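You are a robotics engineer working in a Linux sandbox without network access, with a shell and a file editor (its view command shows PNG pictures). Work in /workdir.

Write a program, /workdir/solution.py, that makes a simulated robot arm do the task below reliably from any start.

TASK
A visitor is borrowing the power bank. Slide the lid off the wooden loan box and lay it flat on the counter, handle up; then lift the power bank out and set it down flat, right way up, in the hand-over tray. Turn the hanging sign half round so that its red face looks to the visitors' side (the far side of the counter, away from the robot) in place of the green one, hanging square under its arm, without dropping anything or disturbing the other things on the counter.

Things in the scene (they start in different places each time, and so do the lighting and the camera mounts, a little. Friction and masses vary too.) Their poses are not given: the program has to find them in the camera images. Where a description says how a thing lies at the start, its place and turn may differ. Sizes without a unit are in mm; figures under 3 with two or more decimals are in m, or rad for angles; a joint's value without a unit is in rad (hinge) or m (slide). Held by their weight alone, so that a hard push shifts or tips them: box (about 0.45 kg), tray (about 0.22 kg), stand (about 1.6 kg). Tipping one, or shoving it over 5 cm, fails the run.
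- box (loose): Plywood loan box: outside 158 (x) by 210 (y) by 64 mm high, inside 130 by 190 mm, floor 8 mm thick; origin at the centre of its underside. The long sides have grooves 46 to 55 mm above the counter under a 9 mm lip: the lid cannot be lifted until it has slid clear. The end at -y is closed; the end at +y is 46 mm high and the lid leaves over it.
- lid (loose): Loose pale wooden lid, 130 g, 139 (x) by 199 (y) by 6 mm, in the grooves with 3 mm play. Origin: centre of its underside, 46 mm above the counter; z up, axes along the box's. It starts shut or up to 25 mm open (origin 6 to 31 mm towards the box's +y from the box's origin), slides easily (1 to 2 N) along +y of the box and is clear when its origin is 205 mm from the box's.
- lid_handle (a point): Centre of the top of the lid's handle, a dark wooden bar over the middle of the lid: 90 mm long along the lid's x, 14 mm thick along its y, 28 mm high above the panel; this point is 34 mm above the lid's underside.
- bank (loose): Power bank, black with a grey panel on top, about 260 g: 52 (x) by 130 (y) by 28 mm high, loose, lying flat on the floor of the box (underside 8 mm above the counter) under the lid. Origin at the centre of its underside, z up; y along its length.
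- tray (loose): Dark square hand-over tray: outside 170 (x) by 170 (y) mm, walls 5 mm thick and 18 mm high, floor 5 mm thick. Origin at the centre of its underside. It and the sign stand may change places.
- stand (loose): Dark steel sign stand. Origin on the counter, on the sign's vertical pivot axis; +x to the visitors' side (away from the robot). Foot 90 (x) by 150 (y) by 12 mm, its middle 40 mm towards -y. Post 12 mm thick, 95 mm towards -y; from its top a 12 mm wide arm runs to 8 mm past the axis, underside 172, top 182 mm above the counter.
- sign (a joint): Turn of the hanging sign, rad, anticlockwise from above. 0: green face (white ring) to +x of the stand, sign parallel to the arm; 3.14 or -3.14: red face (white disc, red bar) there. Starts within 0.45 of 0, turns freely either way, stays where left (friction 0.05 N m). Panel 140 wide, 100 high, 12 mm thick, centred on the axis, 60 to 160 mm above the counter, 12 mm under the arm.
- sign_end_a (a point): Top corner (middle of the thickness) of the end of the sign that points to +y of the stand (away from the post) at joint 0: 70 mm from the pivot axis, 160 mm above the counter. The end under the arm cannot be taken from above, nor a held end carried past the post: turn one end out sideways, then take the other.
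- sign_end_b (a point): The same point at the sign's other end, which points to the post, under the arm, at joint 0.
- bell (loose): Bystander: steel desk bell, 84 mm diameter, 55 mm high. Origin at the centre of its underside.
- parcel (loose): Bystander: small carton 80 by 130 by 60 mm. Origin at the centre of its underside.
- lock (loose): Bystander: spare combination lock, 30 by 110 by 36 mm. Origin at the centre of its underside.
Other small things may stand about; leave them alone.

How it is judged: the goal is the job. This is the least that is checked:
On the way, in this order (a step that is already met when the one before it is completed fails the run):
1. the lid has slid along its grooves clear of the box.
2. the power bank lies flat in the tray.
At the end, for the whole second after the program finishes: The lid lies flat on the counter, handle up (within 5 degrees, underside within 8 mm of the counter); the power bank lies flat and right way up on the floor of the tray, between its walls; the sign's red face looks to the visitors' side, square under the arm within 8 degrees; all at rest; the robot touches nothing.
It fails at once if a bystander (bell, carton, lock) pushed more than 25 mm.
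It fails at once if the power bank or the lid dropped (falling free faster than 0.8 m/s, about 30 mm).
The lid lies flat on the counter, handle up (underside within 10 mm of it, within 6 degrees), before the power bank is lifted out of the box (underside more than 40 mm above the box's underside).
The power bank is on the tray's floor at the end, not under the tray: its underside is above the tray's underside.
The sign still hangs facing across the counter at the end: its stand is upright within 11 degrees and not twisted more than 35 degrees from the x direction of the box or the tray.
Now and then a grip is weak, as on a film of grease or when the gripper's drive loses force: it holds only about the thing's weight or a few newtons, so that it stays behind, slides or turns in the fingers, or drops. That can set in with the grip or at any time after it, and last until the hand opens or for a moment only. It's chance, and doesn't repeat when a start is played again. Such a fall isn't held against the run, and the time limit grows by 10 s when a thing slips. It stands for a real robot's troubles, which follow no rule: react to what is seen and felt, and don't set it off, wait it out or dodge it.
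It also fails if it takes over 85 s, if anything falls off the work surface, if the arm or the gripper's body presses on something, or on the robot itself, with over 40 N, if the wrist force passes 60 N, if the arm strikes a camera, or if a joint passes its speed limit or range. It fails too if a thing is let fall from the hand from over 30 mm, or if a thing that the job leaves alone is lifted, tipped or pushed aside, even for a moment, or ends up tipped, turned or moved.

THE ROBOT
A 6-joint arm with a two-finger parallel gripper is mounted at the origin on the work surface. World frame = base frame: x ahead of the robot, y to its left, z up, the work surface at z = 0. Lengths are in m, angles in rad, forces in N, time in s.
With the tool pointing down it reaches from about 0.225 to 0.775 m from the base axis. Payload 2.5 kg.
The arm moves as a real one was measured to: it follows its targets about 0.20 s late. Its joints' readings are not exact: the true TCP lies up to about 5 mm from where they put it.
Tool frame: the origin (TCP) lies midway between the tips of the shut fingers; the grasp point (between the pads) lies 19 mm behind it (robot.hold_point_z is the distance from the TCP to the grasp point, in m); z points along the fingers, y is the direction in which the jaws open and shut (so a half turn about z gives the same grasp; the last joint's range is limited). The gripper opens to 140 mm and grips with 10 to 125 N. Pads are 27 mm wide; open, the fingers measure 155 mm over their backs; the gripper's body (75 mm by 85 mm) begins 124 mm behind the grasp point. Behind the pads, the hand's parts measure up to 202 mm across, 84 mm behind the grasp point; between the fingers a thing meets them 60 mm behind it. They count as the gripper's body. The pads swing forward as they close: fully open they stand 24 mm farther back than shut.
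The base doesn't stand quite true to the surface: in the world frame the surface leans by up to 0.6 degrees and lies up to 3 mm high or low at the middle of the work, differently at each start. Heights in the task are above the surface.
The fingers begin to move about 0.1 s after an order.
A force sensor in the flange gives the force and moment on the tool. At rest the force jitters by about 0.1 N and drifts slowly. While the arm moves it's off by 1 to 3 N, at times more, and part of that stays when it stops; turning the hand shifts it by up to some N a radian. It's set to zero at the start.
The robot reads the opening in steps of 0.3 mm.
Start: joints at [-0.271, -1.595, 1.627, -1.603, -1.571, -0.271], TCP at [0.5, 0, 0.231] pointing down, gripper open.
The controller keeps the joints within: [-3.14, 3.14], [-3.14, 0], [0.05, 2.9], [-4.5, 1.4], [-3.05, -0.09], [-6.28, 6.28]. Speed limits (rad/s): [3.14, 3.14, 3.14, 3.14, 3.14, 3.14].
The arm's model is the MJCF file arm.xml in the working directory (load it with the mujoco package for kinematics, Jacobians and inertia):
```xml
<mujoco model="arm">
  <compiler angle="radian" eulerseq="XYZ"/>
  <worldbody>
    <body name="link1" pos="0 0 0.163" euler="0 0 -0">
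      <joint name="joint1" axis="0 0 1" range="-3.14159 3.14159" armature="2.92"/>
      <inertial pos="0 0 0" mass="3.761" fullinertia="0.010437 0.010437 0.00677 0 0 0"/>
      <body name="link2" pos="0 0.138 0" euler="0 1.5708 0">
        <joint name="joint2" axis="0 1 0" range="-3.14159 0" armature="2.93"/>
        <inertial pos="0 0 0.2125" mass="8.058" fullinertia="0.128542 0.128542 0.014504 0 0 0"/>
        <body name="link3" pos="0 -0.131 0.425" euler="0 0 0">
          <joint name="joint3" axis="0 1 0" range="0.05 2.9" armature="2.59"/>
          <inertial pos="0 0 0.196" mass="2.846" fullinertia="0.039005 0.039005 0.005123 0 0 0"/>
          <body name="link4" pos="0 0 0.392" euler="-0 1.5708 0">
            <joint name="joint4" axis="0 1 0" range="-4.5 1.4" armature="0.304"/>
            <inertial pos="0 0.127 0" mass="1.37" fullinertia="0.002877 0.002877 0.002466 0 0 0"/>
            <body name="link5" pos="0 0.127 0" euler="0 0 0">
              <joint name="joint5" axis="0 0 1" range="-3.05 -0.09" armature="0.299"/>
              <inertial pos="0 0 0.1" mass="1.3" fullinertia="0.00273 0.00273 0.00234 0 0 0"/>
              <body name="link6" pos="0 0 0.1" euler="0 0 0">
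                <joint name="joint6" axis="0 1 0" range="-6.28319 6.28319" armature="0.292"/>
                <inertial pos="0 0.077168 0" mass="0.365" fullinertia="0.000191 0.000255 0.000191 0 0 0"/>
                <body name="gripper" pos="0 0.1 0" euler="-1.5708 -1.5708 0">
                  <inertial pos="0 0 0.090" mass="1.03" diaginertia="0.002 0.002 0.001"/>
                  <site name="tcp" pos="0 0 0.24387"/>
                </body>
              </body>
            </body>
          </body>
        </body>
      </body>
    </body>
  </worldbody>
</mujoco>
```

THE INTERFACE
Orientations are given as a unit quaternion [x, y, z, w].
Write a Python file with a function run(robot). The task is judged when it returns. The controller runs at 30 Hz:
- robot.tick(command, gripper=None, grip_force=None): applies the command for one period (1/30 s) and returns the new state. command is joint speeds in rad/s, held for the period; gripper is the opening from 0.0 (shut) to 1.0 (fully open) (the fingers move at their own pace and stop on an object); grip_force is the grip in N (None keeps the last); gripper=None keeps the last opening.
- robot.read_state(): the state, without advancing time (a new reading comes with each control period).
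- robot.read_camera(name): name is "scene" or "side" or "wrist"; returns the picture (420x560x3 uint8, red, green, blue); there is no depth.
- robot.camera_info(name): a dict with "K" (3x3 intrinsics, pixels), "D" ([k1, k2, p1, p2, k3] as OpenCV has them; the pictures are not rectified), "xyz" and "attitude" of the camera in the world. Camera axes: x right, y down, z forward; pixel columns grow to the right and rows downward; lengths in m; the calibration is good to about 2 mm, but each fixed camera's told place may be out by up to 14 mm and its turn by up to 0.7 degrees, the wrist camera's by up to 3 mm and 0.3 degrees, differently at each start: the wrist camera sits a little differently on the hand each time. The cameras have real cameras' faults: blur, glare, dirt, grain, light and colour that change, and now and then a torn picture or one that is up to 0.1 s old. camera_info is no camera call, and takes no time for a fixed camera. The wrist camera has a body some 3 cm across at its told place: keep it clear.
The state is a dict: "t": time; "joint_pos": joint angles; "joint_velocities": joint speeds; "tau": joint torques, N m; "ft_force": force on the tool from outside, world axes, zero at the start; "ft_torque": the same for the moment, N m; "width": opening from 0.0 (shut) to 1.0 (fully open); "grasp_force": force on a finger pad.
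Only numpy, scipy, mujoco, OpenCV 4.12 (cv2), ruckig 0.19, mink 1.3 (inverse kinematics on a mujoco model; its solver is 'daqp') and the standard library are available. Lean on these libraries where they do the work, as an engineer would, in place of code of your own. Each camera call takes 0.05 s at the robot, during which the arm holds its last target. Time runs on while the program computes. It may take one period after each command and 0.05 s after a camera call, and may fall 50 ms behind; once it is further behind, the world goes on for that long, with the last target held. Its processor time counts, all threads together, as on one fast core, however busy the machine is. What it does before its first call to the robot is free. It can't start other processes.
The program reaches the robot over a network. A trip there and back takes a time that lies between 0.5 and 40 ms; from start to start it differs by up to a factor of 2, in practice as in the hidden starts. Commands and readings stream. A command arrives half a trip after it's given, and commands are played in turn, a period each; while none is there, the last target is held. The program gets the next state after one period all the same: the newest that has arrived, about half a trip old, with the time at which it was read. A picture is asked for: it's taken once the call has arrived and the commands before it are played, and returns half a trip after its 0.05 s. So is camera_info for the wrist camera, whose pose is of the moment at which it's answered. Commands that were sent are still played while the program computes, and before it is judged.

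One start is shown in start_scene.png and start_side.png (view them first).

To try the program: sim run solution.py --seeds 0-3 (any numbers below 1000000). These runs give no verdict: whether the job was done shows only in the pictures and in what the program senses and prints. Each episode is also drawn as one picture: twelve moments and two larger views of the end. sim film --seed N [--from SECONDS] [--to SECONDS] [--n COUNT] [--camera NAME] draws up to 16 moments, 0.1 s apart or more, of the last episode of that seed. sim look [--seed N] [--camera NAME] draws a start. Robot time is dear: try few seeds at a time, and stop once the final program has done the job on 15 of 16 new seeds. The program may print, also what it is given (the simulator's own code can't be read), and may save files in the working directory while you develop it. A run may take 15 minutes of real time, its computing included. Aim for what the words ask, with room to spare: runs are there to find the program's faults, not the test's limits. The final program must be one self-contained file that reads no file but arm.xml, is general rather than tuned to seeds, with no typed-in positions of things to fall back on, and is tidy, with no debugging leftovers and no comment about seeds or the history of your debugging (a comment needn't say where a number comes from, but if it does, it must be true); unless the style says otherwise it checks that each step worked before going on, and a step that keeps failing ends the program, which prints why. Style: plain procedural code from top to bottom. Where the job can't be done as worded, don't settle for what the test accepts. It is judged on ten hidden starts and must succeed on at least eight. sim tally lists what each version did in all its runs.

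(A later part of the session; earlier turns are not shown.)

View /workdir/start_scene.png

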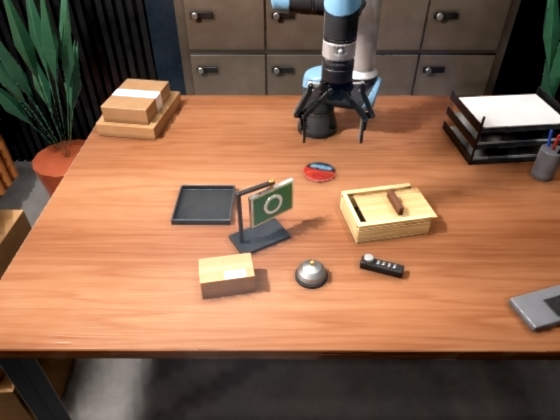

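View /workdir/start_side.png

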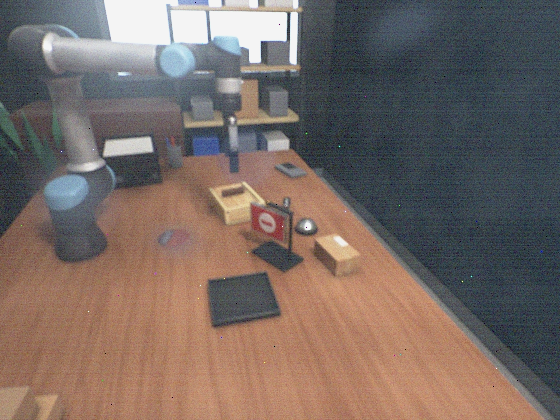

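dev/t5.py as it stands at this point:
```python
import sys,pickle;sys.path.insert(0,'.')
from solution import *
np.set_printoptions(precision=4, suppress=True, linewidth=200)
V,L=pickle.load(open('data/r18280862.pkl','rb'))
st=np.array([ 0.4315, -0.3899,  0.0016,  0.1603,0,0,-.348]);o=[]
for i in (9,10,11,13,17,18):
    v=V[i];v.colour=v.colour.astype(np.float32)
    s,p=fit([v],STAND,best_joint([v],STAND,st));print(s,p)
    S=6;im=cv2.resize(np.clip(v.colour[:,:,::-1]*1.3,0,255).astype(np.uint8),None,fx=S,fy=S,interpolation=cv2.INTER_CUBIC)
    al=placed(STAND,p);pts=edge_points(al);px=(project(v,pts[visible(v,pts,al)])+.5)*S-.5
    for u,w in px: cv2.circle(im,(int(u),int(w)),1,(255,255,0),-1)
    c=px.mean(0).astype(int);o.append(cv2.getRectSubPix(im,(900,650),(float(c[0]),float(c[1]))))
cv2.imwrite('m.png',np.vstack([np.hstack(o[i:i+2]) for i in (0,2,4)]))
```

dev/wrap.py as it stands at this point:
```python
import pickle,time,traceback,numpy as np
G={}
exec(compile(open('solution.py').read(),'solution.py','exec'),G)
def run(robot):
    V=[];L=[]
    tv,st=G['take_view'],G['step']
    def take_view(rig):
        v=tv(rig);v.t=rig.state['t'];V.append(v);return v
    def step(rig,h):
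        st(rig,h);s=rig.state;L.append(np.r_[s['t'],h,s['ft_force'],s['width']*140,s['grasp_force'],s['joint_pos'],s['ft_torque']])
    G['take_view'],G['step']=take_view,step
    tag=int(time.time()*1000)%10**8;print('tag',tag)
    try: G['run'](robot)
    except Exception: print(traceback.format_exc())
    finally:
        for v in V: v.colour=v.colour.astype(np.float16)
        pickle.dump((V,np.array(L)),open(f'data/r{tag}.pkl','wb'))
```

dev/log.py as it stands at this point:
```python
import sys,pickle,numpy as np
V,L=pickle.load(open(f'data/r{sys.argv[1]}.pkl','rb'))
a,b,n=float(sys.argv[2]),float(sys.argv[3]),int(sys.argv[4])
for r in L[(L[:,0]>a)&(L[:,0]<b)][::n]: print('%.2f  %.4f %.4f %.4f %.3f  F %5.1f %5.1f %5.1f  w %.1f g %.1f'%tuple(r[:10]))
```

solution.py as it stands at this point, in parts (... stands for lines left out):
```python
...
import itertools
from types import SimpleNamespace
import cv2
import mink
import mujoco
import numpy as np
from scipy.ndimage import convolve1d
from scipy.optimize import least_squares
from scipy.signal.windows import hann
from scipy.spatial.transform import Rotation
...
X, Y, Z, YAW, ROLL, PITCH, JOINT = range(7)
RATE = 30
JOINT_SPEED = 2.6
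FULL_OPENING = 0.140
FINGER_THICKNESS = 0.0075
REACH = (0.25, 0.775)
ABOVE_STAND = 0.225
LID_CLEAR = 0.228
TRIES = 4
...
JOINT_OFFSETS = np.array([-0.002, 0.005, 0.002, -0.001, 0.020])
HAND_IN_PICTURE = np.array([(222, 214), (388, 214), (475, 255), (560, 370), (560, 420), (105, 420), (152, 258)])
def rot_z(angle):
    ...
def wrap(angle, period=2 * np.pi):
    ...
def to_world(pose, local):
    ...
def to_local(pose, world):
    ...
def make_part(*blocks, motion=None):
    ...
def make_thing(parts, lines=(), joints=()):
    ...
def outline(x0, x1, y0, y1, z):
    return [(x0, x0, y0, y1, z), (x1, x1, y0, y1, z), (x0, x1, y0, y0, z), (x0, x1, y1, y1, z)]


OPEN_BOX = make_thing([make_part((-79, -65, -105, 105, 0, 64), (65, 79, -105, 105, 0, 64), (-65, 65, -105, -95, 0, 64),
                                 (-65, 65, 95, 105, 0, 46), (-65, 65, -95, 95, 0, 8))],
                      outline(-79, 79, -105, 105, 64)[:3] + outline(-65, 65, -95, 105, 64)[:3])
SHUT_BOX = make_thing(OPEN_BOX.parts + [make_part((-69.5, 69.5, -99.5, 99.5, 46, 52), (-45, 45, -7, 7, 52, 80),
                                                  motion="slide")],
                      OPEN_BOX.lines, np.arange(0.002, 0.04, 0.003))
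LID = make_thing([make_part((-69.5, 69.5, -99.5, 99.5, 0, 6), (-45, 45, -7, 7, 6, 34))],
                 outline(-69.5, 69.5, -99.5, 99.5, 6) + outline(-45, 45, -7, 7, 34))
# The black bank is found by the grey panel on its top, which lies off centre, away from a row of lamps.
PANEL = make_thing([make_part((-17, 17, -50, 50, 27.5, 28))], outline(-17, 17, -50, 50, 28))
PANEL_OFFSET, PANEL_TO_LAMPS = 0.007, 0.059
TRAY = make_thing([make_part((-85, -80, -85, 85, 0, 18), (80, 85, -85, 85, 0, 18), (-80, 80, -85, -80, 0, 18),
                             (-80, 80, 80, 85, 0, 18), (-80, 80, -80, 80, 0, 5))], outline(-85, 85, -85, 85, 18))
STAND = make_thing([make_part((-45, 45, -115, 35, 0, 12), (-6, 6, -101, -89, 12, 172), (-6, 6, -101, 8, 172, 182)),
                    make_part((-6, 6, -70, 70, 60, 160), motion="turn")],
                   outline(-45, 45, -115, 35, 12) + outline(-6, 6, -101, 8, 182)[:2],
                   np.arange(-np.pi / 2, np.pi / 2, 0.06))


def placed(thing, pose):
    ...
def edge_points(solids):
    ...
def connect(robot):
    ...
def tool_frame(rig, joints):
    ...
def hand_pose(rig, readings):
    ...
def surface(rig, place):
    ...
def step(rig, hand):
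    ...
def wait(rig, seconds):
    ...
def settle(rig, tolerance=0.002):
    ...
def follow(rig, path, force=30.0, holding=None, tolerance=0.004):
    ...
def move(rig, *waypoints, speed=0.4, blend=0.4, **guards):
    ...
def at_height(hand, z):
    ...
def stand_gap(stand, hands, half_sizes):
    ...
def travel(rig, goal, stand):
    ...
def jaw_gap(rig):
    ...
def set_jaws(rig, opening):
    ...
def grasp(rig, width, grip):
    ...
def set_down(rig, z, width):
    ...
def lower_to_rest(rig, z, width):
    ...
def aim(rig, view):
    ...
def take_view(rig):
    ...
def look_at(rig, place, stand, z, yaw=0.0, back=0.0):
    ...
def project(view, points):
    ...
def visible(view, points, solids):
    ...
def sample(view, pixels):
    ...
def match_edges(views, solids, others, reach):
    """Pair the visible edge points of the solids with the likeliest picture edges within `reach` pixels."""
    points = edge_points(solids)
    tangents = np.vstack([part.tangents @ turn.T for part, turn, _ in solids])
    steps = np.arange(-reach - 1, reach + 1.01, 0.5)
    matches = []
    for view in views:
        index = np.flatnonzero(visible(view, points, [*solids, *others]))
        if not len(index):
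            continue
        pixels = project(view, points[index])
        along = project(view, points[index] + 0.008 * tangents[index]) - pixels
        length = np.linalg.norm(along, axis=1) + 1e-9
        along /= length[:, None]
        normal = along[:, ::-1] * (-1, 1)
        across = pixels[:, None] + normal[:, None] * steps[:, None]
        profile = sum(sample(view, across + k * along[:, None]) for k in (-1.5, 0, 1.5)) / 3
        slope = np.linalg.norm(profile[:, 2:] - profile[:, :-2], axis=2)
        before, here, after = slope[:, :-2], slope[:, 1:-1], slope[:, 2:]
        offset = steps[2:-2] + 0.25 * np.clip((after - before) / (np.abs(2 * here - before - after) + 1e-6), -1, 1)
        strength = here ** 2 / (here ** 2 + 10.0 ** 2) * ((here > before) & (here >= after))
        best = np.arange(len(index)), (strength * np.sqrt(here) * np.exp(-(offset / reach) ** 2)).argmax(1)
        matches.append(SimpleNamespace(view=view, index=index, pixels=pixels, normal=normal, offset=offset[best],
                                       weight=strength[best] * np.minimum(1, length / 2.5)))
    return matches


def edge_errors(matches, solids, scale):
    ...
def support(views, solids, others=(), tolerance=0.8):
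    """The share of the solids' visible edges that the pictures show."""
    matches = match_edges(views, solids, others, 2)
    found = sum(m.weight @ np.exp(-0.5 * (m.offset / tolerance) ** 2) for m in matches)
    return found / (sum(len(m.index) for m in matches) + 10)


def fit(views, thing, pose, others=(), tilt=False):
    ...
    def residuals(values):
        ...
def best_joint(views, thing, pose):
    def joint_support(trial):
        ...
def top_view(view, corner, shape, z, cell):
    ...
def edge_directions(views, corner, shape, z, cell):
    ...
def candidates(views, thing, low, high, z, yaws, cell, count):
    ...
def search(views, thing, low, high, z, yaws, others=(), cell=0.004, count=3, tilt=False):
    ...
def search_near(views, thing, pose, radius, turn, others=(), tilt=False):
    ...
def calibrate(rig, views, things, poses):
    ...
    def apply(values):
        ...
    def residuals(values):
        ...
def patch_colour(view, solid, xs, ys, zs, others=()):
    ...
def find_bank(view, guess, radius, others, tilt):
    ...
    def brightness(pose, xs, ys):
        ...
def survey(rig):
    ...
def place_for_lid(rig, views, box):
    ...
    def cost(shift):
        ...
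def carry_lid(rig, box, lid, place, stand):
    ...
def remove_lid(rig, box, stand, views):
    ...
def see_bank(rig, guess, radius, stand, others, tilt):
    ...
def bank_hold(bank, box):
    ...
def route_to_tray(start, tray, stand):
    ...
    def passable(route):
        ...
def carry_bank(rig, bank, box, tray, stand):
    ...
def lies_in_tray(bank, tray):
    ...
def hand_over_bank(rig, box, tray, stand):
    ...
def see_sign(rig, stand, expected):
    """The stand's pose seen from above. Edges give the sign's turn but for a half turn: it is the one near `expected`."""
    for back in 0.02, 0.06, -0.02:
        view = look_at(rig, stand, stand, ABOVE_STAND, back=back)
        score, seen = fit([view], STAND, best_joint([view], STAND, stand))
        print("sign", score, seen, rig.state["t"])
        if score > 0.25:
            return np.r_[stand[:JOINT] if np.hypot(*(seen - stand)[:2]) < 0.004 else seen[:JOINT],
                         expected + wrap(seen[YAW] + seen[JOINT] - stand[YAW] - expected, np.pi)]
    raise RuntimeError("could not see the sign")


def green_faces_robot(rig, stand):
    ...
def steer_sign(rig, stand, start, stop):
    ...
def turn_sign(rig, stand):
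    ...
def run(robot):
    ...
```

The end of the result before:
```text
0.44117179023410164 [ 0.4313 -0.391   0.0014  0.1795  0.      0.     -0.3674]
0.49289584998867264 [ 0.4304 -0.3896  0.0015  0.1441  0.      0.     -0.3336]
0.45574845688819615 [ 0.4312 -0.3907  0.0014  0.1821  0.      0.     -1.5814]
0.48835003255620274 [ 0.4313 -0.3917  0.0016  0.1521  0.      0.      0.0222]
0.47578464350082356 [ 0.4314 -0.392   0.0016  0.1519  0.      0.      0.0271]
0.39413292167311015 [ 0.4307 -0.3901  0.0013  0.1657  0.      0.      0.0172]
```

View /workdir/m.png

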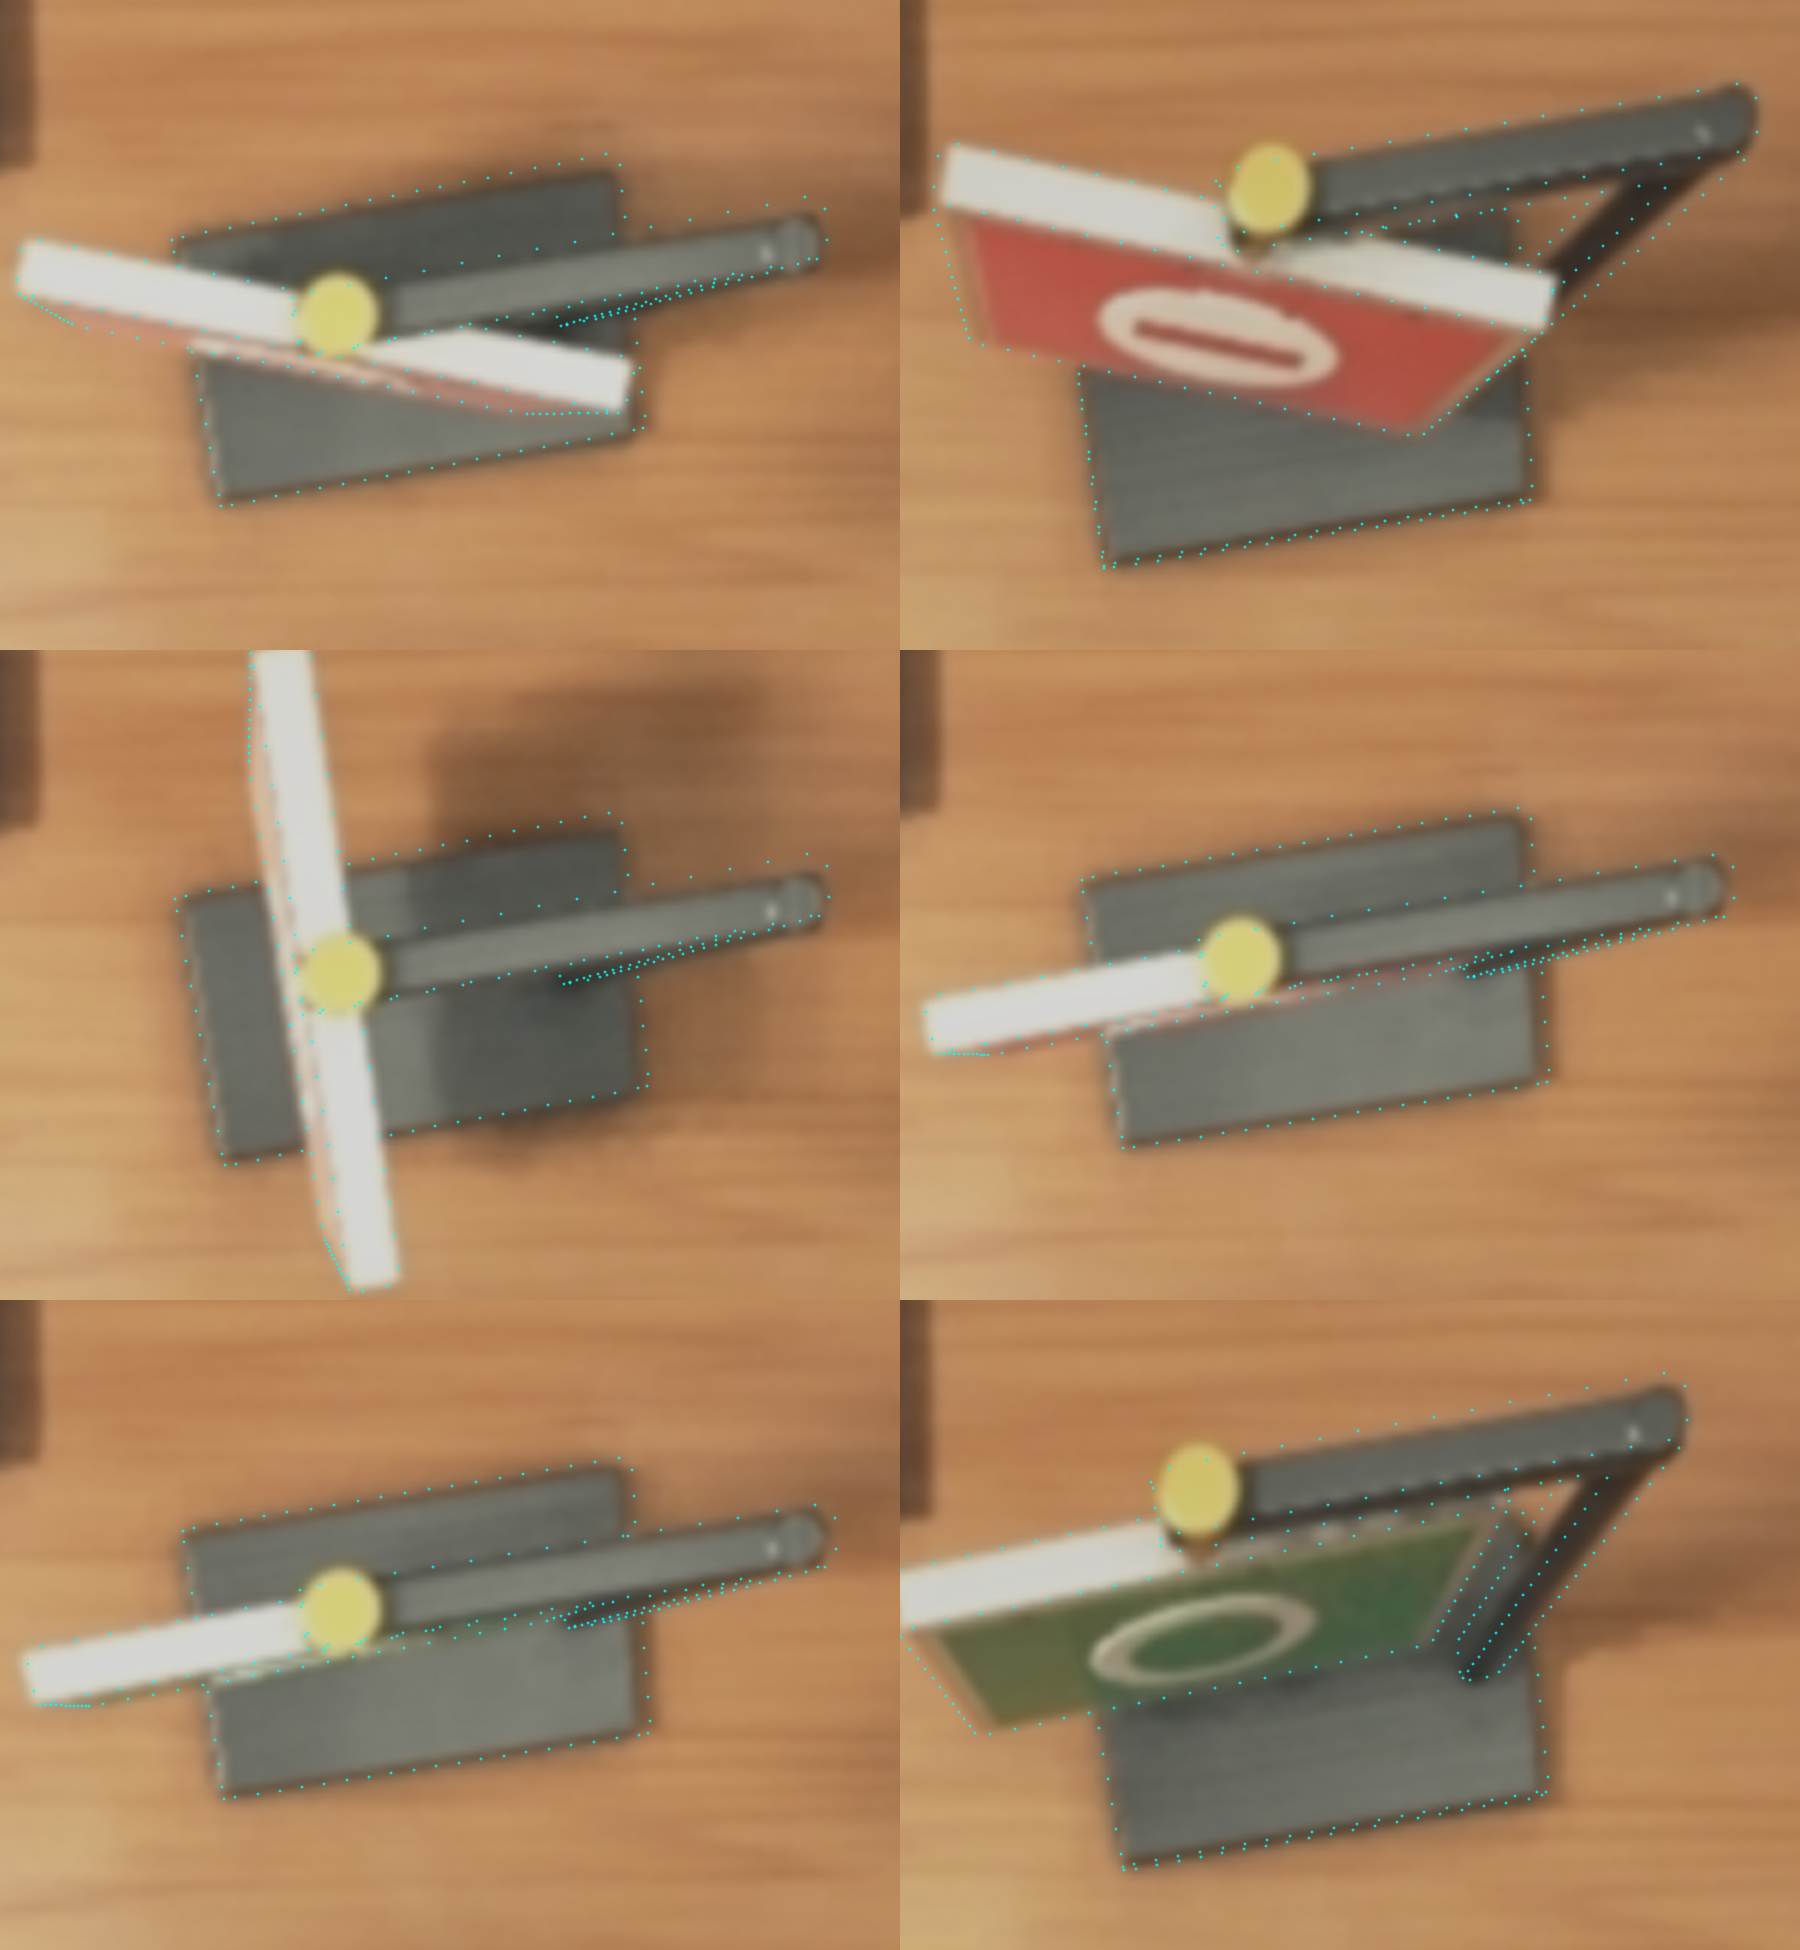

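```bash
cd /workdir; python - <<'E'
s=open('solution.py').read()
def rep(a,b):
    global s
    assert s.count(a)==1,a
    s=s.replace(a,b)
rep("(-6, 6, -101, -89, 12, 172), (-6, 6, -101, 8, 172, 182))","(-5, 5, -100, -90, 12, 172), (-5, 5, -100, 8, 172, 182))")
rep("outline(-6, 6, -101, 8, 182)","outline(-5, 5, -100, 8, 182)")
rep('''                                       weight=strength[best] * np.minimum(1, length / 2.5)))''','''                                       weight=strength[best] * share, share=share))''')
rep('''        matches.append(SimpleNamespace(view''','''        share = np.minimum(1, length / 4)
        matches.append(SimpleNamespace(view''')
rep("(sum(len(m.index) for m in matches) + 10)","(sum(m.share.sum() for m in matches) + 8)")
rep('''            return np.r_[stand[:JOINT] if np.hypot(*(seen - stand)[:2]) < 0.004 else seen[:JOINT],
                         expected + wrap(seen[YAW] + seen[JOINT] - stand[YAW] - expected, np.pi)]
''','''            return np.r_[seen[:JOINT], expected + wrap(seen[JOINT] - expected, np.pi)]
''')
open('solution.py','w').write(s)
E
python dev/t5.py; sim run dev/wrap.py --seeds 2-5
```

```text
0.5545634883334061 [ 0.431  -0.3914  0.0015  0.1673  0.      0.     -0.3556]
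0.5691888126326388 [ 0.4303 -0.3898  0.0017  0.1477  0.      0.     -0.337 ]
0.5543967509200121 [ 0.4307 -0.3907  0.0015  0.1748  0.      0.     -1.574 ]
0.5416895471015951 [ 0.4314 -0.3923  0.0016  0.1462  0.      0.      0.03  ]
0.5392820543042902 [ 0.4315 -0.3923  0.0016  0.1452  0.      0.      0.0361]
0.5208298044969668 [ 0.4305 -0.3908  0.0016  0.1481  0.      0.      0.0347]
seed 2: ran (53.73 s, 1.23 s of it while the program computed)
  peaks (forces smoothed over 0.04 s; joint_speed as a share of its limit): {'wrist_N': 25.26, 'joint_speed': 0.57}
  printed:
    tag 18441226
    survey [np.float64(0.8), np.float64(0.5), np.float64(0.57)] [ 0.6011  0.1235 -0.0005 -0.0654  0.      0.      0.0243] [ 0.5426 -0.2205 -0.0008 -0.0584  0.      0.     -0.    ] [ 0.5394 -0.3706 -0.0009 -0.0254  0.      0.      0.0077] [ 0.     -2.2044  5.5237  2.7812 -1.9389 17.653 ] [ 1.7721 -1.1529 -0.1806] [-0.5667 -0.2512  0.9848] 8.2083
    lid place (np.float64(0.0), np.float64(0.0)) 0.0
    lid down 0.004209723951160696 15.5333
    lid 0.7472485039618642 [ 0.6164  0.3511  0.0007 -0.07   -0.0017 -0.0039  0.    ] 0.6873337482821937 [ 0.6011  0.1234  0.0003 -0.066   0.      0.      0.    ] 19.5833
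      panel 0.82 [0.5971 0.1231 0.0082 3.0221 0.     0.     0.    ] [73. 72. 93. 61.] 141.0
      panel 0.82 [ 0.5971  0.1231  0.0082 -0.1191  0.      0.      0.    ] [72. 73. 61. 93.] 141.0
      lamps [np.float32(-5.86615), np.float32(51.151505)]
    bank [ 0.5979  0.13    0.0082 -0.1191  0.      0.      0.    ] [-0.0035  0.0064  0.0079] 19.75
    pads [-0.039, 0.039]
    route gap [0.3686 0.0191] [array([ 0.5429, -0.2155,  0.0923,  1.5124])]
    bank down -0.0013640409620144338 29.4833
      panel 0.84 [ 0.5418 -0.2221  0.0025  3.0824  0.0026 -0.003   0.    ] [65. 65. 71. 64.] 151.0
      panel 0.84 [ 0.5418 -0.2221  0.0026 -0.0591 -0.0026  0.0031  0.    ] [65. 65. 64. 71.] 151.0
      panel 0.84 [ 0.5417 -0.2221  0.0026  3.08    0.0042 -0.0033  0.    ] [65. 65. 71. 64.] 151.0
      lamps [np.float32(-18.574776), np.float32(62.91063)]
    bank [ 0.5422 -0.2151  0.0026 -0.0591 -0.0026  0.0031  0.    ] [-0.0008  0.0054  0.0033] 32.9167
    sign 0.5438903292823033 [ 0.5397 -0.3717 -0.0011 -0.0214  0.      0.      0.01  ] 34.4583
    sign 0.5372870950607731 [ 0.5397 -0.3715 -0.0012 -0.0195  0.      0.     -1.5811] 42.675
    sign 0.5483093057161657 [ 0.5398 -0.3724 -0.0014 -0.0213  0.      0.      0.0058] 51.1917
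    face [59.1424 66.8167 51.6683] [133.8563 102.9214  71.4985] (np.float64(0.44720423987313), array([ 0.5392, -0.3717, -0.0015, -0.0229,  0.    ,  0.    ,  3.1538]))
    Done at 52.4 s.
seed 3: ran (62.51 s, 1.37 s of it while the program computed)
  peaks (forces smoothed over 0.04 s; joint_speed as a share of its limit): {'wrist_N': 20.83, 'joint_speed': 0.57}
  printed:
    tag 18441148
    survey [np.float64(0.82), np.float64(0.52), np.float64(0.6)] [ 0.5743  0.1296 -0.0014  0.1041  0.      0.      0.0169] [ 0.4786 -0.4229 -0.0022 -0.0406  0.      0.     -0.    ] [ 0.6069 -0.1748 -0.0018  0.3973  0.      0.      0.4334] [ 0.     -1.4812  5.4597  1.4494 -2.0331 21.6116] [ 0.4949 -0.3388 -0.5133] [-1.5984  0.6778  1.4021] 8.1333
    lid place (np.float64(0.0), np.float64(0.0)) 0.0
    lid down 0.0003023919888155563 15.7333
    lid 0.8047089258550599 [ 0.5509  0.3559 -0.001   0.104  -0.0025 -0.0095  0.    ] 0.710597232301721 [ 0.5742  0.1296 -0.0014  0.1032  0.      0.      0.    ] 19.7167
      panel 0.85 [0.5801 0.1116 0.0065 0.1077 0.     0.     0.    ] [57. 63. 56. 66.] 176.0
      panel 0.85 [0.5801 0.1116 0.0065 3.2487 0.     0.     0.    ] [63. 57. 66. 56.] 176.0
      lamps [np.float32(68.62147), np.float32(-23.23936)]
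    bank [0.5793 0.1186 0.0065 3.2487 0.     0.     0.    ] [ 0.0039 -0.0115  0.0079] 19.8833
    pads [-0.039, 0.039]
    route gap [0.18   0.1398] [array([ 0.4269, -0.0548,  0.0906, -1.4637]), array([ 0.4269, -0.4229,  0.0906, -1.6114]), array([ 0.4786, -0.4229,  0.0906, -1.6114])]
    Bank: slip while carrying the bank
      panel 0.86 [ 0.576   0.111   0.0047  0.1067 -0.0039  0.0014  0.    ] [60. 67. 59. 67.] 180.0
      panel 0.86 [ 0.576   0.111   0.0047  3.2478  0.0042 -0.0022  0.    ] [67. 60. 67. 59.] 180.0
      lamps [np.float32(-25.494946), np.float32(52.640022)]
    bank [ 0.5752  0.1179  0.0047  0.1067 -0.0039  0.0014  0.    ] [0.0746 0.5443 0.0069] 27.75
    bank [ 0.5752  0.1179  0.0047  0.1067 -0.0039  0.0014  0.    ] [-0.0002 -0.0117  0.0061] 27.75
    pads [-0.039, 0.039]
    route gap [0.1794 0.1398] [array([ 0.4269, -0.0548,  0.0906, -1.4641]), array([ 0.4269, -0.4229,  0.0906, -1.6114]), array([ 0.4786, -0.4229,  0.0906, -1.6114])]
    bank down -0.003385606519128905 38.7083
      panel 0.85 [ 0.4778 -0.4293  0.0001  3.1018  0.001  -0.0045  0.    ] [67. 61. 80. 66.] 198.0
      panel 0.85 [ 0.4778 -0.4293  0.0001 -0.0398 -0.0009  0.0044  0.    ] [61. 67. 66. 80.] 198.0
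      lamps [np.float32(-38.77942), np.float32(67.36941)]
    bank [ 0.4781 -0.4223  0.0001 -0.0398 -0.0009  0.0044  0.    ] [-0.0005  0.0006  0.0023] 41.6417
    sign 0.5727931652394218 [ 0.6071 -0.174  -0.0018  0.3918  0.      0.      0.4354] 43.6417
    sign 0.5425788353639509 [ 0.6078 -0.1742 -0.0018  0.3834  0.      0.     -1.5687] 51.1917
    sign 0.48998980934624675 [ 0.6075 -0.1737 -0.0018  0.3824  0.      0.     -0.0105] 59.975
    face [58.0188 55.0073 38.2661] [133.733   99.9518  76.6165] (np.float64(0.47460112449052355), array([ 0.6062, -0.1751, -0.0018,  0.4001,  0.    ,  0.    ,  3.103 ]))
    Done at 61.2 s.
seed 4: ran (55.18 s, 1.26 s of it while the program computed)
  peaks (forces smoothed over 0.04 s; joint_speed as a share of its limit): {'wrist_N': 19.35, 'joint_speed': 0.58}
  printed:
    tag 18441315
    survey [np.float64(0.77), np.float64(0.58), np.float64(0.59)] [ 0.6018  0.1766 -0.0003 -0.067   0.      0.      0.0155] [ 0.486  -0.4433  0.0007  0.0291  0.      0.      0.    ] [ 0.5371 -0.1854  0.0003 -0.3762  0.      0.      0.4001] [ 0.     -2.5932  5.2065  1.7406  0.7201 20.3697] [-0.2888 -0.1754  0.0123] [ 0.0346 -0.3079 -1.5523] 8.25
    lid place (np.float64(0.0), np.float64(0.0)) 0.0
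    lid down 0.00026974793462486435 15.9167
    lid 0.737263522368489 [ 0.6172  0.404  -0.0007 -0.065   0.0007  0.008   0.    ] 0.7537941722996299 [ 0.6017  0.1762 -0.0006 -0.0664  0.      0.      0.    ] 19.9333
      panel 0.86 [0.6074 0.1713 0.0074 3.0686 0.     0.     0.    ] [56. 64. 56. 73.] 190.0
      panel 0.86 [ 0.6074  0.1713  0.0074 -0.0733  0.      0.      0.    ] [64. 56. 73. 56.] 190.0
      lamps [np.float32(56.730015), np.float32(7.665924)]
    bank [0.6079 0.1783 0.0074 3.0686 0.     0.     0.    ] [0.006  0.0025 0.008 ] 20.1
    pads [np.float64(-0.038500000000000006), 0.039]
    route gap [0.234  0.0964] [array([ 0.3771, -0.0654,  0.0914,  1.4978]), array([ 0.3771, -0.4433,  0.0914,  1.5999]), array([ 0.486 , -0.4433,  0.0914,  1.5999])]
    bank down 0.0007614892159674893 31.4
      panel 0.86 [ 0.4861 -0.4504  0.006   0.0325  0.0021 -0.0007  0.    ] [90. 67. 66. 76.] 254.0
      panel 0.86 [ 0.4861 -0.4504  0.006   3.1741 -0.0019  0.0008  0.    ] [67. 90. 76. 66.] 254.0
      panel 0.69 [ 0.4859 -0.4376  0.0041  0.0318  0.005  -0.0037  0.    ] [ 94.  67. 219.  74.] 254.0
      panel 0.69 [ 0.4859 -0.4378  0.0045  3.1732 -0.0044  0.0035  0.    ] [ 66.  94.  74. 219.] 253.0
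      lamps [np.float32(61.522606), np.float32(-10.615223)]
    bank [ 0.4859 -0.4434  0.006   3.1741 -0.0019  0.0008  0.    ] [-0.0002 -0.0001  0.0053] 34.3
    sign 0.5738904380772413 [ 0.5372 -0.1854  0.0004 -0.3705  0.      0.      0.401 ] 36.2833
    sign 0.5794233282765384 [ 0.5363 -0.1858  0.0003 -0.3618  0.      0.     -1.5842] 44.3
    sign 0.5685759723371168 [ 0.537  -0.1853  0.0004 -0.3702  0.      0.      0.0176] 52.65
    face [65.3279 89.033  49.0589] [137.1711 107.8059  72.3944] (np.float64(0.5595001932052585), array([ 0.5372, -0.1852,  0.0004, -0.364 ,  0.    ,  0.    ,  3.1509]))
    Done at 53.8 s.
seed 5: ran (53.84 s, 1.25 s of it while the program computed)
  peaks (forces smoothed over 0.04 s; joint_speed as a share of its limit): {'wrist_N': 20.29, 'joint_speed': 0.59}
  printed:
    tag 18441304
    survey [np.float64(0.81), np.float64(0.64), np.float64(0.61)] [0.5334 0.2004 0.0001 0.0015 0.     0.     0.016 ] [ 0.6408 -0.2474 -0.0012 -0.0862  0.      0.      0.    ] [ 0.4659 -0.3494 -0.0016  0.1911  0.      0.     -0.2137] [ 0.     -2.9422  5.3066  2.1198 -1.6604 18.3817] [-1.2001 -0.95   -0.1617] [-0.5073  0.087   3.0197] 8.225
    lid place (np.float64(0.0), np.float64(0.0)) 0.0
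    lid down 0.0015052576193283693 15.8167
    lid 0.8127197991841749 [ 0.5333  0.4281  0.0025 -0.0019  0.0015  0.0033  0.    ] 0.7060122787463387 [0.5332 0.2005 0.0006 0.0001 0.     0.     0.    ] 19.8
      panel 0.85 [0.5259 0.2104 0.0086 3.1013 0.     0.     0.    ] [63. 65. 86. 62.] 198.0
      panel 0.85 [ 0.5259  0.2104  0.0086 -0.0401  0.      0.      0.    ] [65. 63. 62. 86.] 198.0
      lamps [np.float32(-9.1528015), np.float32(73.20324)]
    bank [ 0.5262  0.2174  0.0086 -0.0401  0.      0.      0.    ] [-0.0071  0.0169  0.0079] 19.9667
    pads [-0.039, np.float64(0.037500000000000006)]
    route gap [0.4331 0.0803] [array([ 0.6408, -0.2474,  0.0926,  1.4845])]
    bank down -0.001757254760006423 30.2333
      panel 0.86 [ 0.6398 -0.2542  0.0015  3.0523 -0.0006 -0.0024  0.    ] [62. 67. 75. 65.] 190.0
      panel 0.86 [ 0.6398 -0.2542  0.0016 -0.0884  0.001   0.0024  0.    ] [67. 62. 65. 75.] 190.0
      lamps [np.float32(50.032127), np.float32(-31.655394)]
    bank [ 0.6404 -0.2472  0.0015  3.0523 -0.0006 -0.0024  0.    ] [-0.0004  0.0001  0.0028] 33.4
    sign 0.62631483963383 [ 0.4663 -0.352  -0.0016  0.1865  0.      0.     -0.2008] 34.9417
    sign 0.5826649227069606 [ 0.4663 -0.3504 -0.0017  0.1852  0.      0.      1.5452] 43.1917
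    sign 0.5930637721812146 [ 0.4673 -0.3531 -0.0017  0.1816  0.      0.      0.0288] 51.275
    face [58.7165 59.0258 34.3847] [137.903   98.6658  72.6771] (np.float64(0.5266828169406754), array([ 0.4654, -0.3512, -0.0017,  0.1814,  0.    ,  0.    , -3.1274]))
    Done at 52.5 s.
seed 2 drawn, picture: /workdir/pics/film_12_2.png
seed 3 drawn, picture: /workdir/pics/film_12_3.png
seed 4 drawn, picture: /workdir/pics/film_12_4.png
seed 5 drawn, picture: /workdir/pics/film_12_5.png
4 run
```

```bash
cd /workdir; python dev/log.py 18441148 22.3 26 2; echo; python dev/log.py 18441226 13.5 16 2;echo; python dev/log.py 18441226 27.5 30 2; sim film --seed 2 --from 26 --to 32 --n 8 --camera side
```

View /workdir/pics/film_12_3.png

```text
22.32  0.5793 0.1186 0.0543 -1.464  F  -0.7  -1.9  -0.6  w 77.9 g 0.0
22.38  0.5793 0.1186 0.0489 -1.464  F  -0.7  -2.2  -0.9  w 77.9 g 0.0
22.45  0.5793 0.1186 0.0436 -1.464  F  -0.3  -2.6  -0.4  w 77.9 g 0.0
22.52  0.5793 0.1186 0.0383 -1.464  F   0.6  -3.0  -0.2  w 77.9 g 0.0
22.58  0.5793 0.1186 0.0329 -1.464  F   0.1  -3.0  -0.9  w 77.9 g 0.0
22.65  0.5793 0.1186 0.0276 -1.464  F   0.1  -3.1  -0.1  w 77.9 g 0.0
22.72  0.5793 0.1186 0.0223 -1.464  F   0.6  -2.7  -0.1  w 77.9 g 0.0
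22.78  0.5793 0.1186 0.0173 -1.464  F   0.6  -2.0  -1.3  w 77.9 g 0.0
22.85  0.5793 0.1186 0.0135 -1.464  F   1.0  -2.8  -1.0  w 77.9 g 0.0
22.92  0.5793 0.1186 0.0113 -1.464  F   0.1  -2.1  -0.4  w 77.9 g 0.0
22.98  0.5793 0.1186 0.0106 -1.464  F   0.6  -3.1  -1.0  w 77.9 g 0.0
23.05  0.5793 0.1186 0.0105 -1.464  F   0.5  -2.4  -0.7  w 77.9 g 0.0
23.12  0.5793 0.1186 0.0105 -1.464  F  -0.2  -2.2  -1.2  w 77.9 g 0.0
23.18  0.5793 0.1186 0.0105 -1.464  F   0.2  -1.9  -0.4  w 77.9 g 0.0
23.25  0.5793 0.1186 0.0105 -1.464  F   0.5  -1.7  -0.6  w 77.9 g 0.0
23.32  0.5793 0.1186 0.0105 -1.464  F   1.2  -2.2  -0.4  w 77.9 g 0.0
23.38  0.5793 0.1186 0.0105 -1.464  F   0.9  -2.6  -0.8  w 72.0 g 0.0
23.45  0.5793 0.1186 0.0105 -1.464  F   0.6  -2.4  -1.0  w 55.8 g 0.0
23.52  0.5793 0.1186 0.0105 -1.464  F   0.3  -2.3   1.6  w 51.0 g 21.6
23.58  0.5793 0.1186 0.0105 -1.464  F   0.0  -2.3   1.9  w 51.0 g 21.6
23.65  0.5793 0.1186 0.0105 -1.464  F   0.0  -2.0   2.1  w 51.0 g 21.6
23.72  0.5793 0.1186 0.0105 -1.464  F   0.0  -1.9   1.3  w 51.0 g 21.7
23.78  0.5793 0.1186 0.0105 -1.464  F   0.0  -2.0   1.2  w 51.0 g 21.7
23.85  0.5793 0.1186 0.0107 -1.464  F   0.2  -2.0   0.3  w 51.0 g 20.5
23.92  0.5793 0.1186 0.0118 -1.464  F   1.1  -1.9  -0.7  w 51.3 g 16.5
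23.98  0.5793 0.1186 0.0143 -1.464  F   0.9  -2.1  -1.9  w 51.3 g 16.2
24.05  0.5793 0.1186 0.0188 -1.464  F   1.5  -2.6  -2.1  w 51.3 g 15.9
24.12  0.5793 0.1186 0.0251 -1.464  F   0.4  -1.8  -3.2  w 51.3 g 15.2
24.18  0.5793 0.1186 0.0326 -1.464  F  -0.4  -2.2  -2.4  w 51.3 g 14.2
24.25  0.5793 0.1186 0.0405 -1.464  F   0.1  -1.6  -2.6  w 51.3 g 12.7
24.32  0.5793 0.1186 0.0485 -1.464  F   0.2  -2.2  -2.3  w 51.3 g 10.7
24.38  0.5793 0.1186 0.0565 -1.464  F  -1.3  -2.6  -1.2  w 42.5 g 0.0
24.45  0.5793 0.1186 0.0565 -1.464  F   0.6  -3.5  -1.2  w 15.6 g 0.0
24.52  0.5793 0.1186 0.0565 -1.464  F   0.0  -2.5  -0.2  w 0.3 g 0.0
24.58  0.5793 0.1186 0.0565 -1.464  F   0.1  -2.4   0.0  w 0.0 g 0.0
24.65  0.5793 0.1186 0.0565 -1.464  F   0.6  -2.4  -1.3  w 0.0 g 0.0
24.72  0.5793 0.1186 0.0565 -1.464  F  -0.1  -2.6  -1.3  w 0.0 g 0.0
24.78  0.5793 0.1186 0.0565 -1.464  F  -0.3  -2.9  -1.6  w 0.0 g 0.0
24.85  0.5793 0.1186 0.0565 -1.464  F  -0.1  -2.5  -1.7  w 0.0 g 0.0
24.92  0.5793 0.1186 0.0565 -1.464  F  -0.2  -2.3  -1.7  w 5.9 g 0.0
24.98  0.5793 0.1186 0.0565 -1.464  F  -0.1  -2.1  -2.0  w 22.4 g 0.0
25.05  0.5793 0.1186 0.0565 -1.464  F  -0.1  -1.9  -1.6  w 38.9 g 0.0
25.12  0.5793 0.1186 0.0565 -1.464  F  -0.2  -1.9  -1.6  w 55.8 g 0.0
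25.18  0.5793 0.1186 0.0565 -1.464  F   0.1  -1.9  -1.3  w 69.3 g 0.0
25.25  0.5793 0.1186 0.0565 -1.464  F   0.1  -1.8  -1.6  w 69.9 g 0.0
25.32  0.5793 0.1186 0.0565 -1.464  F  -0.1  -1.9  -1.6  w 69.9 g 0.0
25.38  0.5793 0.1186 0.0574 -1.464  F  -0.0  -1.8  -1.7  w 69.9 g 0.0
25.45  0.5793 0.1186 0.0627 -1.464  F  -0.1  -1.9  -1.6  w 69.9 g 0.0
25.52  0.5793 0.1186 0.0751 -1.464  F  -0.1  -2.4  -2.6  w 69.9 g 0.0
25.58  0.5793 0.1186 0.0912 -1.464  F  -0.0  -2.2  -2.7  w 69.9 g 0.0
25.65  0.5793 0.1186 0.1038 -1.464  F  -1.0  -1.9  -1.9  w 69.9 g 0.0
25.72  0.5793 0.1186 0.1091 -1.464  F  -0.2  -2.6  -0.5  w 69.9 g 0.0
25.78  0.5793 0.1186 0.1100 -1.464  F   0.4  -2.4   0.2  w 69.9 g 0.0
25.85  0.5793 0.1186 0.1100 -1.464  F   0.9  -3.6   0.3  w 69.9 g 0.0
25.92  0.5793 0.1186 0.1100 -1.464  F   0.0  -2.5  -0.4  w 69.9 g 0.0
25.98  0.5793 0.1186 0.1100 -1.463  F   0.3  -2.8  -2.4  w 69.9 g 0.0

13.53  0.6160 0.3510 0.0602 -0.065  F  -0.3   0.1  -1.2  w 13.0 g 22.9
13.60  0.6160 0.3510 0.0602 -0.065  F   0.3  -0.4  -1.7  w 13.0 g 22.9
13.67  0.6160 0.3510 0.0602 -0.065  F   1.2  -0.4  -1.7  w 13.0 g 22.9
13.73  0.6160 0.3510 0.0602 -0.065  F   0.3  -0.6  -1.9  w 13.0 g 22.9
13.80  0.6160 0.3510 0.0601 -0.065  F   0.7  -0.9  -2.1  w 13.0 g 22.9
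13.87  0.6160 0.3510 0.0589 -0.065  F   0.9  -1.0  -2.0  w 13.0 g 22.9
13.93  0.6160 0.3510 0.0559 -0.065  F   1.0  -1.0  -1.9  w 13.0 g 22.9
14.00  0.6160 0.3510 0.0511 -0.065  F  -0.3  -1.0  -1.6  w 13.0 g 22.9
14.07  0.6160 0.3510 0.0452 -0.065  F   0.4  -0.5  -0.8  w 13.0 g 22.9
14.13  0.6160 0.3510 0.0392 -0.065  F   0.6   0.1   0.0  w 13.0 g 22.9
14.20  0.6160 0.3510 0.0333 -0.065  F  -0.3  -0.3  -0.5  w 13.0 g 22.9
14.27  0.6160 0.3510 0.0278 -0.065  F  -0.4  -0.0  -1.5  w 13.0 g 22.9
14.33  0.6160 0.3510 0.0237 -0.065  F   0.3  -0.1  -1.4  w 13.0 g 22.9
14.40  0.6160 0.3510 0.0215 -0.065  F   0.3  -0.6  -1.1  w 13.0 g 22.9
14.47  0.6160 0.3510 0.0208 -0.065  F   0.3  -0.4  -1.7  w 13.0 g 22.9
14.53  0.6160 0.3510 0.0207 -0.065  F  -0.7  -0.4  -1.8  w 13.0 g 22.9
14.60  0.6160 0.3510 0.0207 -0.065  F   0.3   0.4  -0.9  w 13.0 g 22.9
14.67  0.6160 0.3510 0.0207 -0.065  F   0.7  -0.0  -1.0  w 13.0 g 22.9
14.73  0.6160 0.3510 0.0207 -0.065  F   0.4  -0.5  -1.6  w 13.0 g 22.9
14.80  0.6160 0.3510 0.0205 -0.065  F  -0.3  -0.4  -1.8  w 13.0 g 22.9
14.87  0.6160 0.3510 0.0197 -0.065  F  -0.0  -0.6  -1.2  w 13.0 g 22.9
14.93  0.6160 0.3510 0.0186 -0.065  F   0.0  -0.3  -1.7  w 13.0 g 22.9
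15.00  0.6160 0.3510 0.0175 -0.065  F  -0.3   0.1  -1.0  w 13.0 g 22.9
15.07  0.6160 0.3510 0.0165 -0.065  F  -0.6   0.8  -0.8  w 13.0 g 22.9
15.13  0.6160 0.3510 0.0154 -0.065  F  -0.9  -0.2  -0.9  w 13.0 g 22.9
15.20  0.6160 0.3510 0.0143 -0.065  F  -0.8  -0.8   0.8  w 13.0 g 23.1
15.27  0.6160 0.3510 0.0170 -0.065  F  -4.2  -2.5  14.5  w 13.0 g 24.5
15.33  0.6160 0.3510 0.0170 -0.065  F  -2.8  -1.3  11.7  w 13.0 g 24.1
15.40  0.6160 0.3510 0.0170 -0.065  F   0.3  -0.4   5.9  w 13.0 g 23.6
15.47  0.6160 0.3510 0.0170 -0.065  F   0.9   0.0   3.6  w 13.0 g 23.3
15.53  0.6160 0.3510 0.0170 -0.065  F   0.4   0.2   2.5  w 13.0 g 23.2
15.60  0.6160 0.3510 0.0170 -0.065  F   0.2   0.3   2.0  w 13.0 g 23.1
15.67  0.6160 0.3510 0.0170 -0.065  F   0.3   0.4   0.6  w 18.9 g 0.0
15.73  0.6160 0.3510 0.0170 -0.065  F   0.1  -0.4   0.7  w 35.1 g 0.0
15.80  0.6160 0.3510 0.0170 -0.065  F  -0.0  -0.2   0.5  w 49.3 g 0.0
15.87  0.6160 0.3510 0.0170 -0.065  F  -0.2   0.2   0.4  w 49.9 g 0.0
15.93  0.6160 0.3510 0.0170 -0.065  F  -0.2   0.0   0.5  w 49.9 g 0.0

27.52  0.5429 -0.2155 0.0533 1.512  F  -0.5   3.0  -2.8  w 51.0 g 21.5
27.58  0.5429 -0.2155 0.0473 1.512  F  -1.2   2.1  -3.0  w 51.0 g 21.5
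27.65  0.5429 -0.2155 0.0413 1.512  F  -1.2   2.2  -2.3  w 51.0 g 21.5
27.72  0.5429 -0.2155 0.0353 1.512  F  -0.9   2.8  -2.1  w 51.0 g 21.5
27.78  0.5429 -0.2155 0.0293 1.512  F  -0.5   1.9  -2.2  w 51.0 g 21.5
27.85  0.5429 -0.2155 0.0238 1.512  F  -1.1   1.7  -2.9  w 51.0 g 21.5
27.92  0.5429 -0.2155 0.0195 1.512  F  -1.0   2.3  -3.5  w 51.0 g 21.5
27.98  0.5429 -0.2155 0.0171 1.512  F  -0.3   2.4  -3.0  w 51.0 g 21.5
28.05  0.5429 -0.2155 0.0163 1.512  F  -1.0   1.8  -4.1  w 51.0 g 21.5
28.12  0.5429 -0.2155 0.0162 1.512  F  -0.5   2.1  -2.9  w 51.0 g 21.5
28.18  0.5429 -0.2155 0.0162 1.512  F  -1.2   2.0  -2.5  w 51.0 g 21.5
28.25  0.5429 -0.2155 0.0162 1.512  F  -1.0   1.5  -2.9  w 51.0 g 21.5
28.32  0.5429 -0.2155 0.0162 1.512  F  -1.0   1.8  -2.8  w 51.0 g 21.5
28.38  0.5429 -0.2155 0.0162 1.512  F  -0.7   2.1  -2.6  w 51.0 g 21.5
28.45  0.5429 -0.2155 0.0156 1.512  F  -0.6   2.1  -2.6  w 51.0 g 21.5
28.52  0.5429 -0.2155 0.0146 1.512  F  -0.2   1.7  -2.5  w 51.0 g 21.5
28.58  0.5429 -0.2155 0.0135 1.512  F  -0.2   1.9  -2.5  w 51.0 g 21.5
28.65  0.5429 -0.2155 0.0125 1.512  F   0.2   1.7  -2.0  w 51.0 g 21.5
28.72  0.5429 -0.2155 0.0114 1.512  F   0.3   1.2  -2.7  w 51.0 g 21.5
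28.78  0.5429 -0.2155 0.0103 1.512  F  -0.3   2.0  -1.8  w 51.0 g 21.5
28.85  0.5429 -0.2155 0.0093 1.512  F  -0.2   2.4  -1.6  w 51.0 g 21.5
28.92  0.5429 -0.2155 0.0082 1.512  F  -0.8   2.7  -2.8  w 51.0 g 21.5
28.98  0.5429 -0.2155 0.0071 1.512  F  -0.6   2.6  -2.4  w 51.0 g 21.5
29.05  0.5429 -0.2155 0.0061 1.512  F  -0.7   1.9  -2.5  w 51.0 g 21.5
29.12  0.5429 -0.2155 0.0050 1.512  F  -0.4   1.7  -2.7  w 51.0 g 21.5
29.18  0.5429 -0.2155 0.0039 1.512  F  -5.2   5.0  13.1  w 51.0 g 22.7
29.25  0.5428 -0.2154 0.0068 1.512  F -12.4   8.9  27.4  w 51.0 g 24.0
29.32  0.5428 -0.2154 0.0068 1.512  F  -8.5   6.0  16.4  w 51.0 g 23.1
29.38  0.5428 -0.2154 0.0068 1.512  F  -5.9   4.3   9.9  w 51.0 g 22.5
29.45  0.5428 -0.2154 0.0068 1.512  F  -4.1   3.6   6.9  w 51.0 g 22.3
29.52  0.5428 -0.2154 0.0068 1.512  F  -3.5   2.8   4.9  w 51.0 g 22.1
29.58  0.5428 -0.2154 0.0068 1.512  F  -3.0   2.8   4.1  w 51.0 g 22.0
29.65  0.5428 -0.2154 0.0068 1.512  F  -1.2   1.3   0.9  w 65.2 g 0.0
29.72  0.5428 -0.2154 0.0068 1.512  F  -1.5   1.6   0.5  w 69.9 g 0.0
29.78  0.5428 -0.2154 0.0068 1.512  F  -1.4   1.6   0.6  w 69.9 g 0.0
29.85  0.5428 -0.2154 0.0077 1.512  F  -1.4   1.6   0.6  w 69.9 g 0.0
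29.92  0.5428 -0.2154 0.0130 1.512  F  -1.5   1.4  -0.3  w 69.9 g 0.0
29.98  0.5428 -0.2154 0.0263 1.512  F  -1.3   1.1  -0.7  w 69.9 g 0.0
picture: /workdir/pics/part_0_2.png
```

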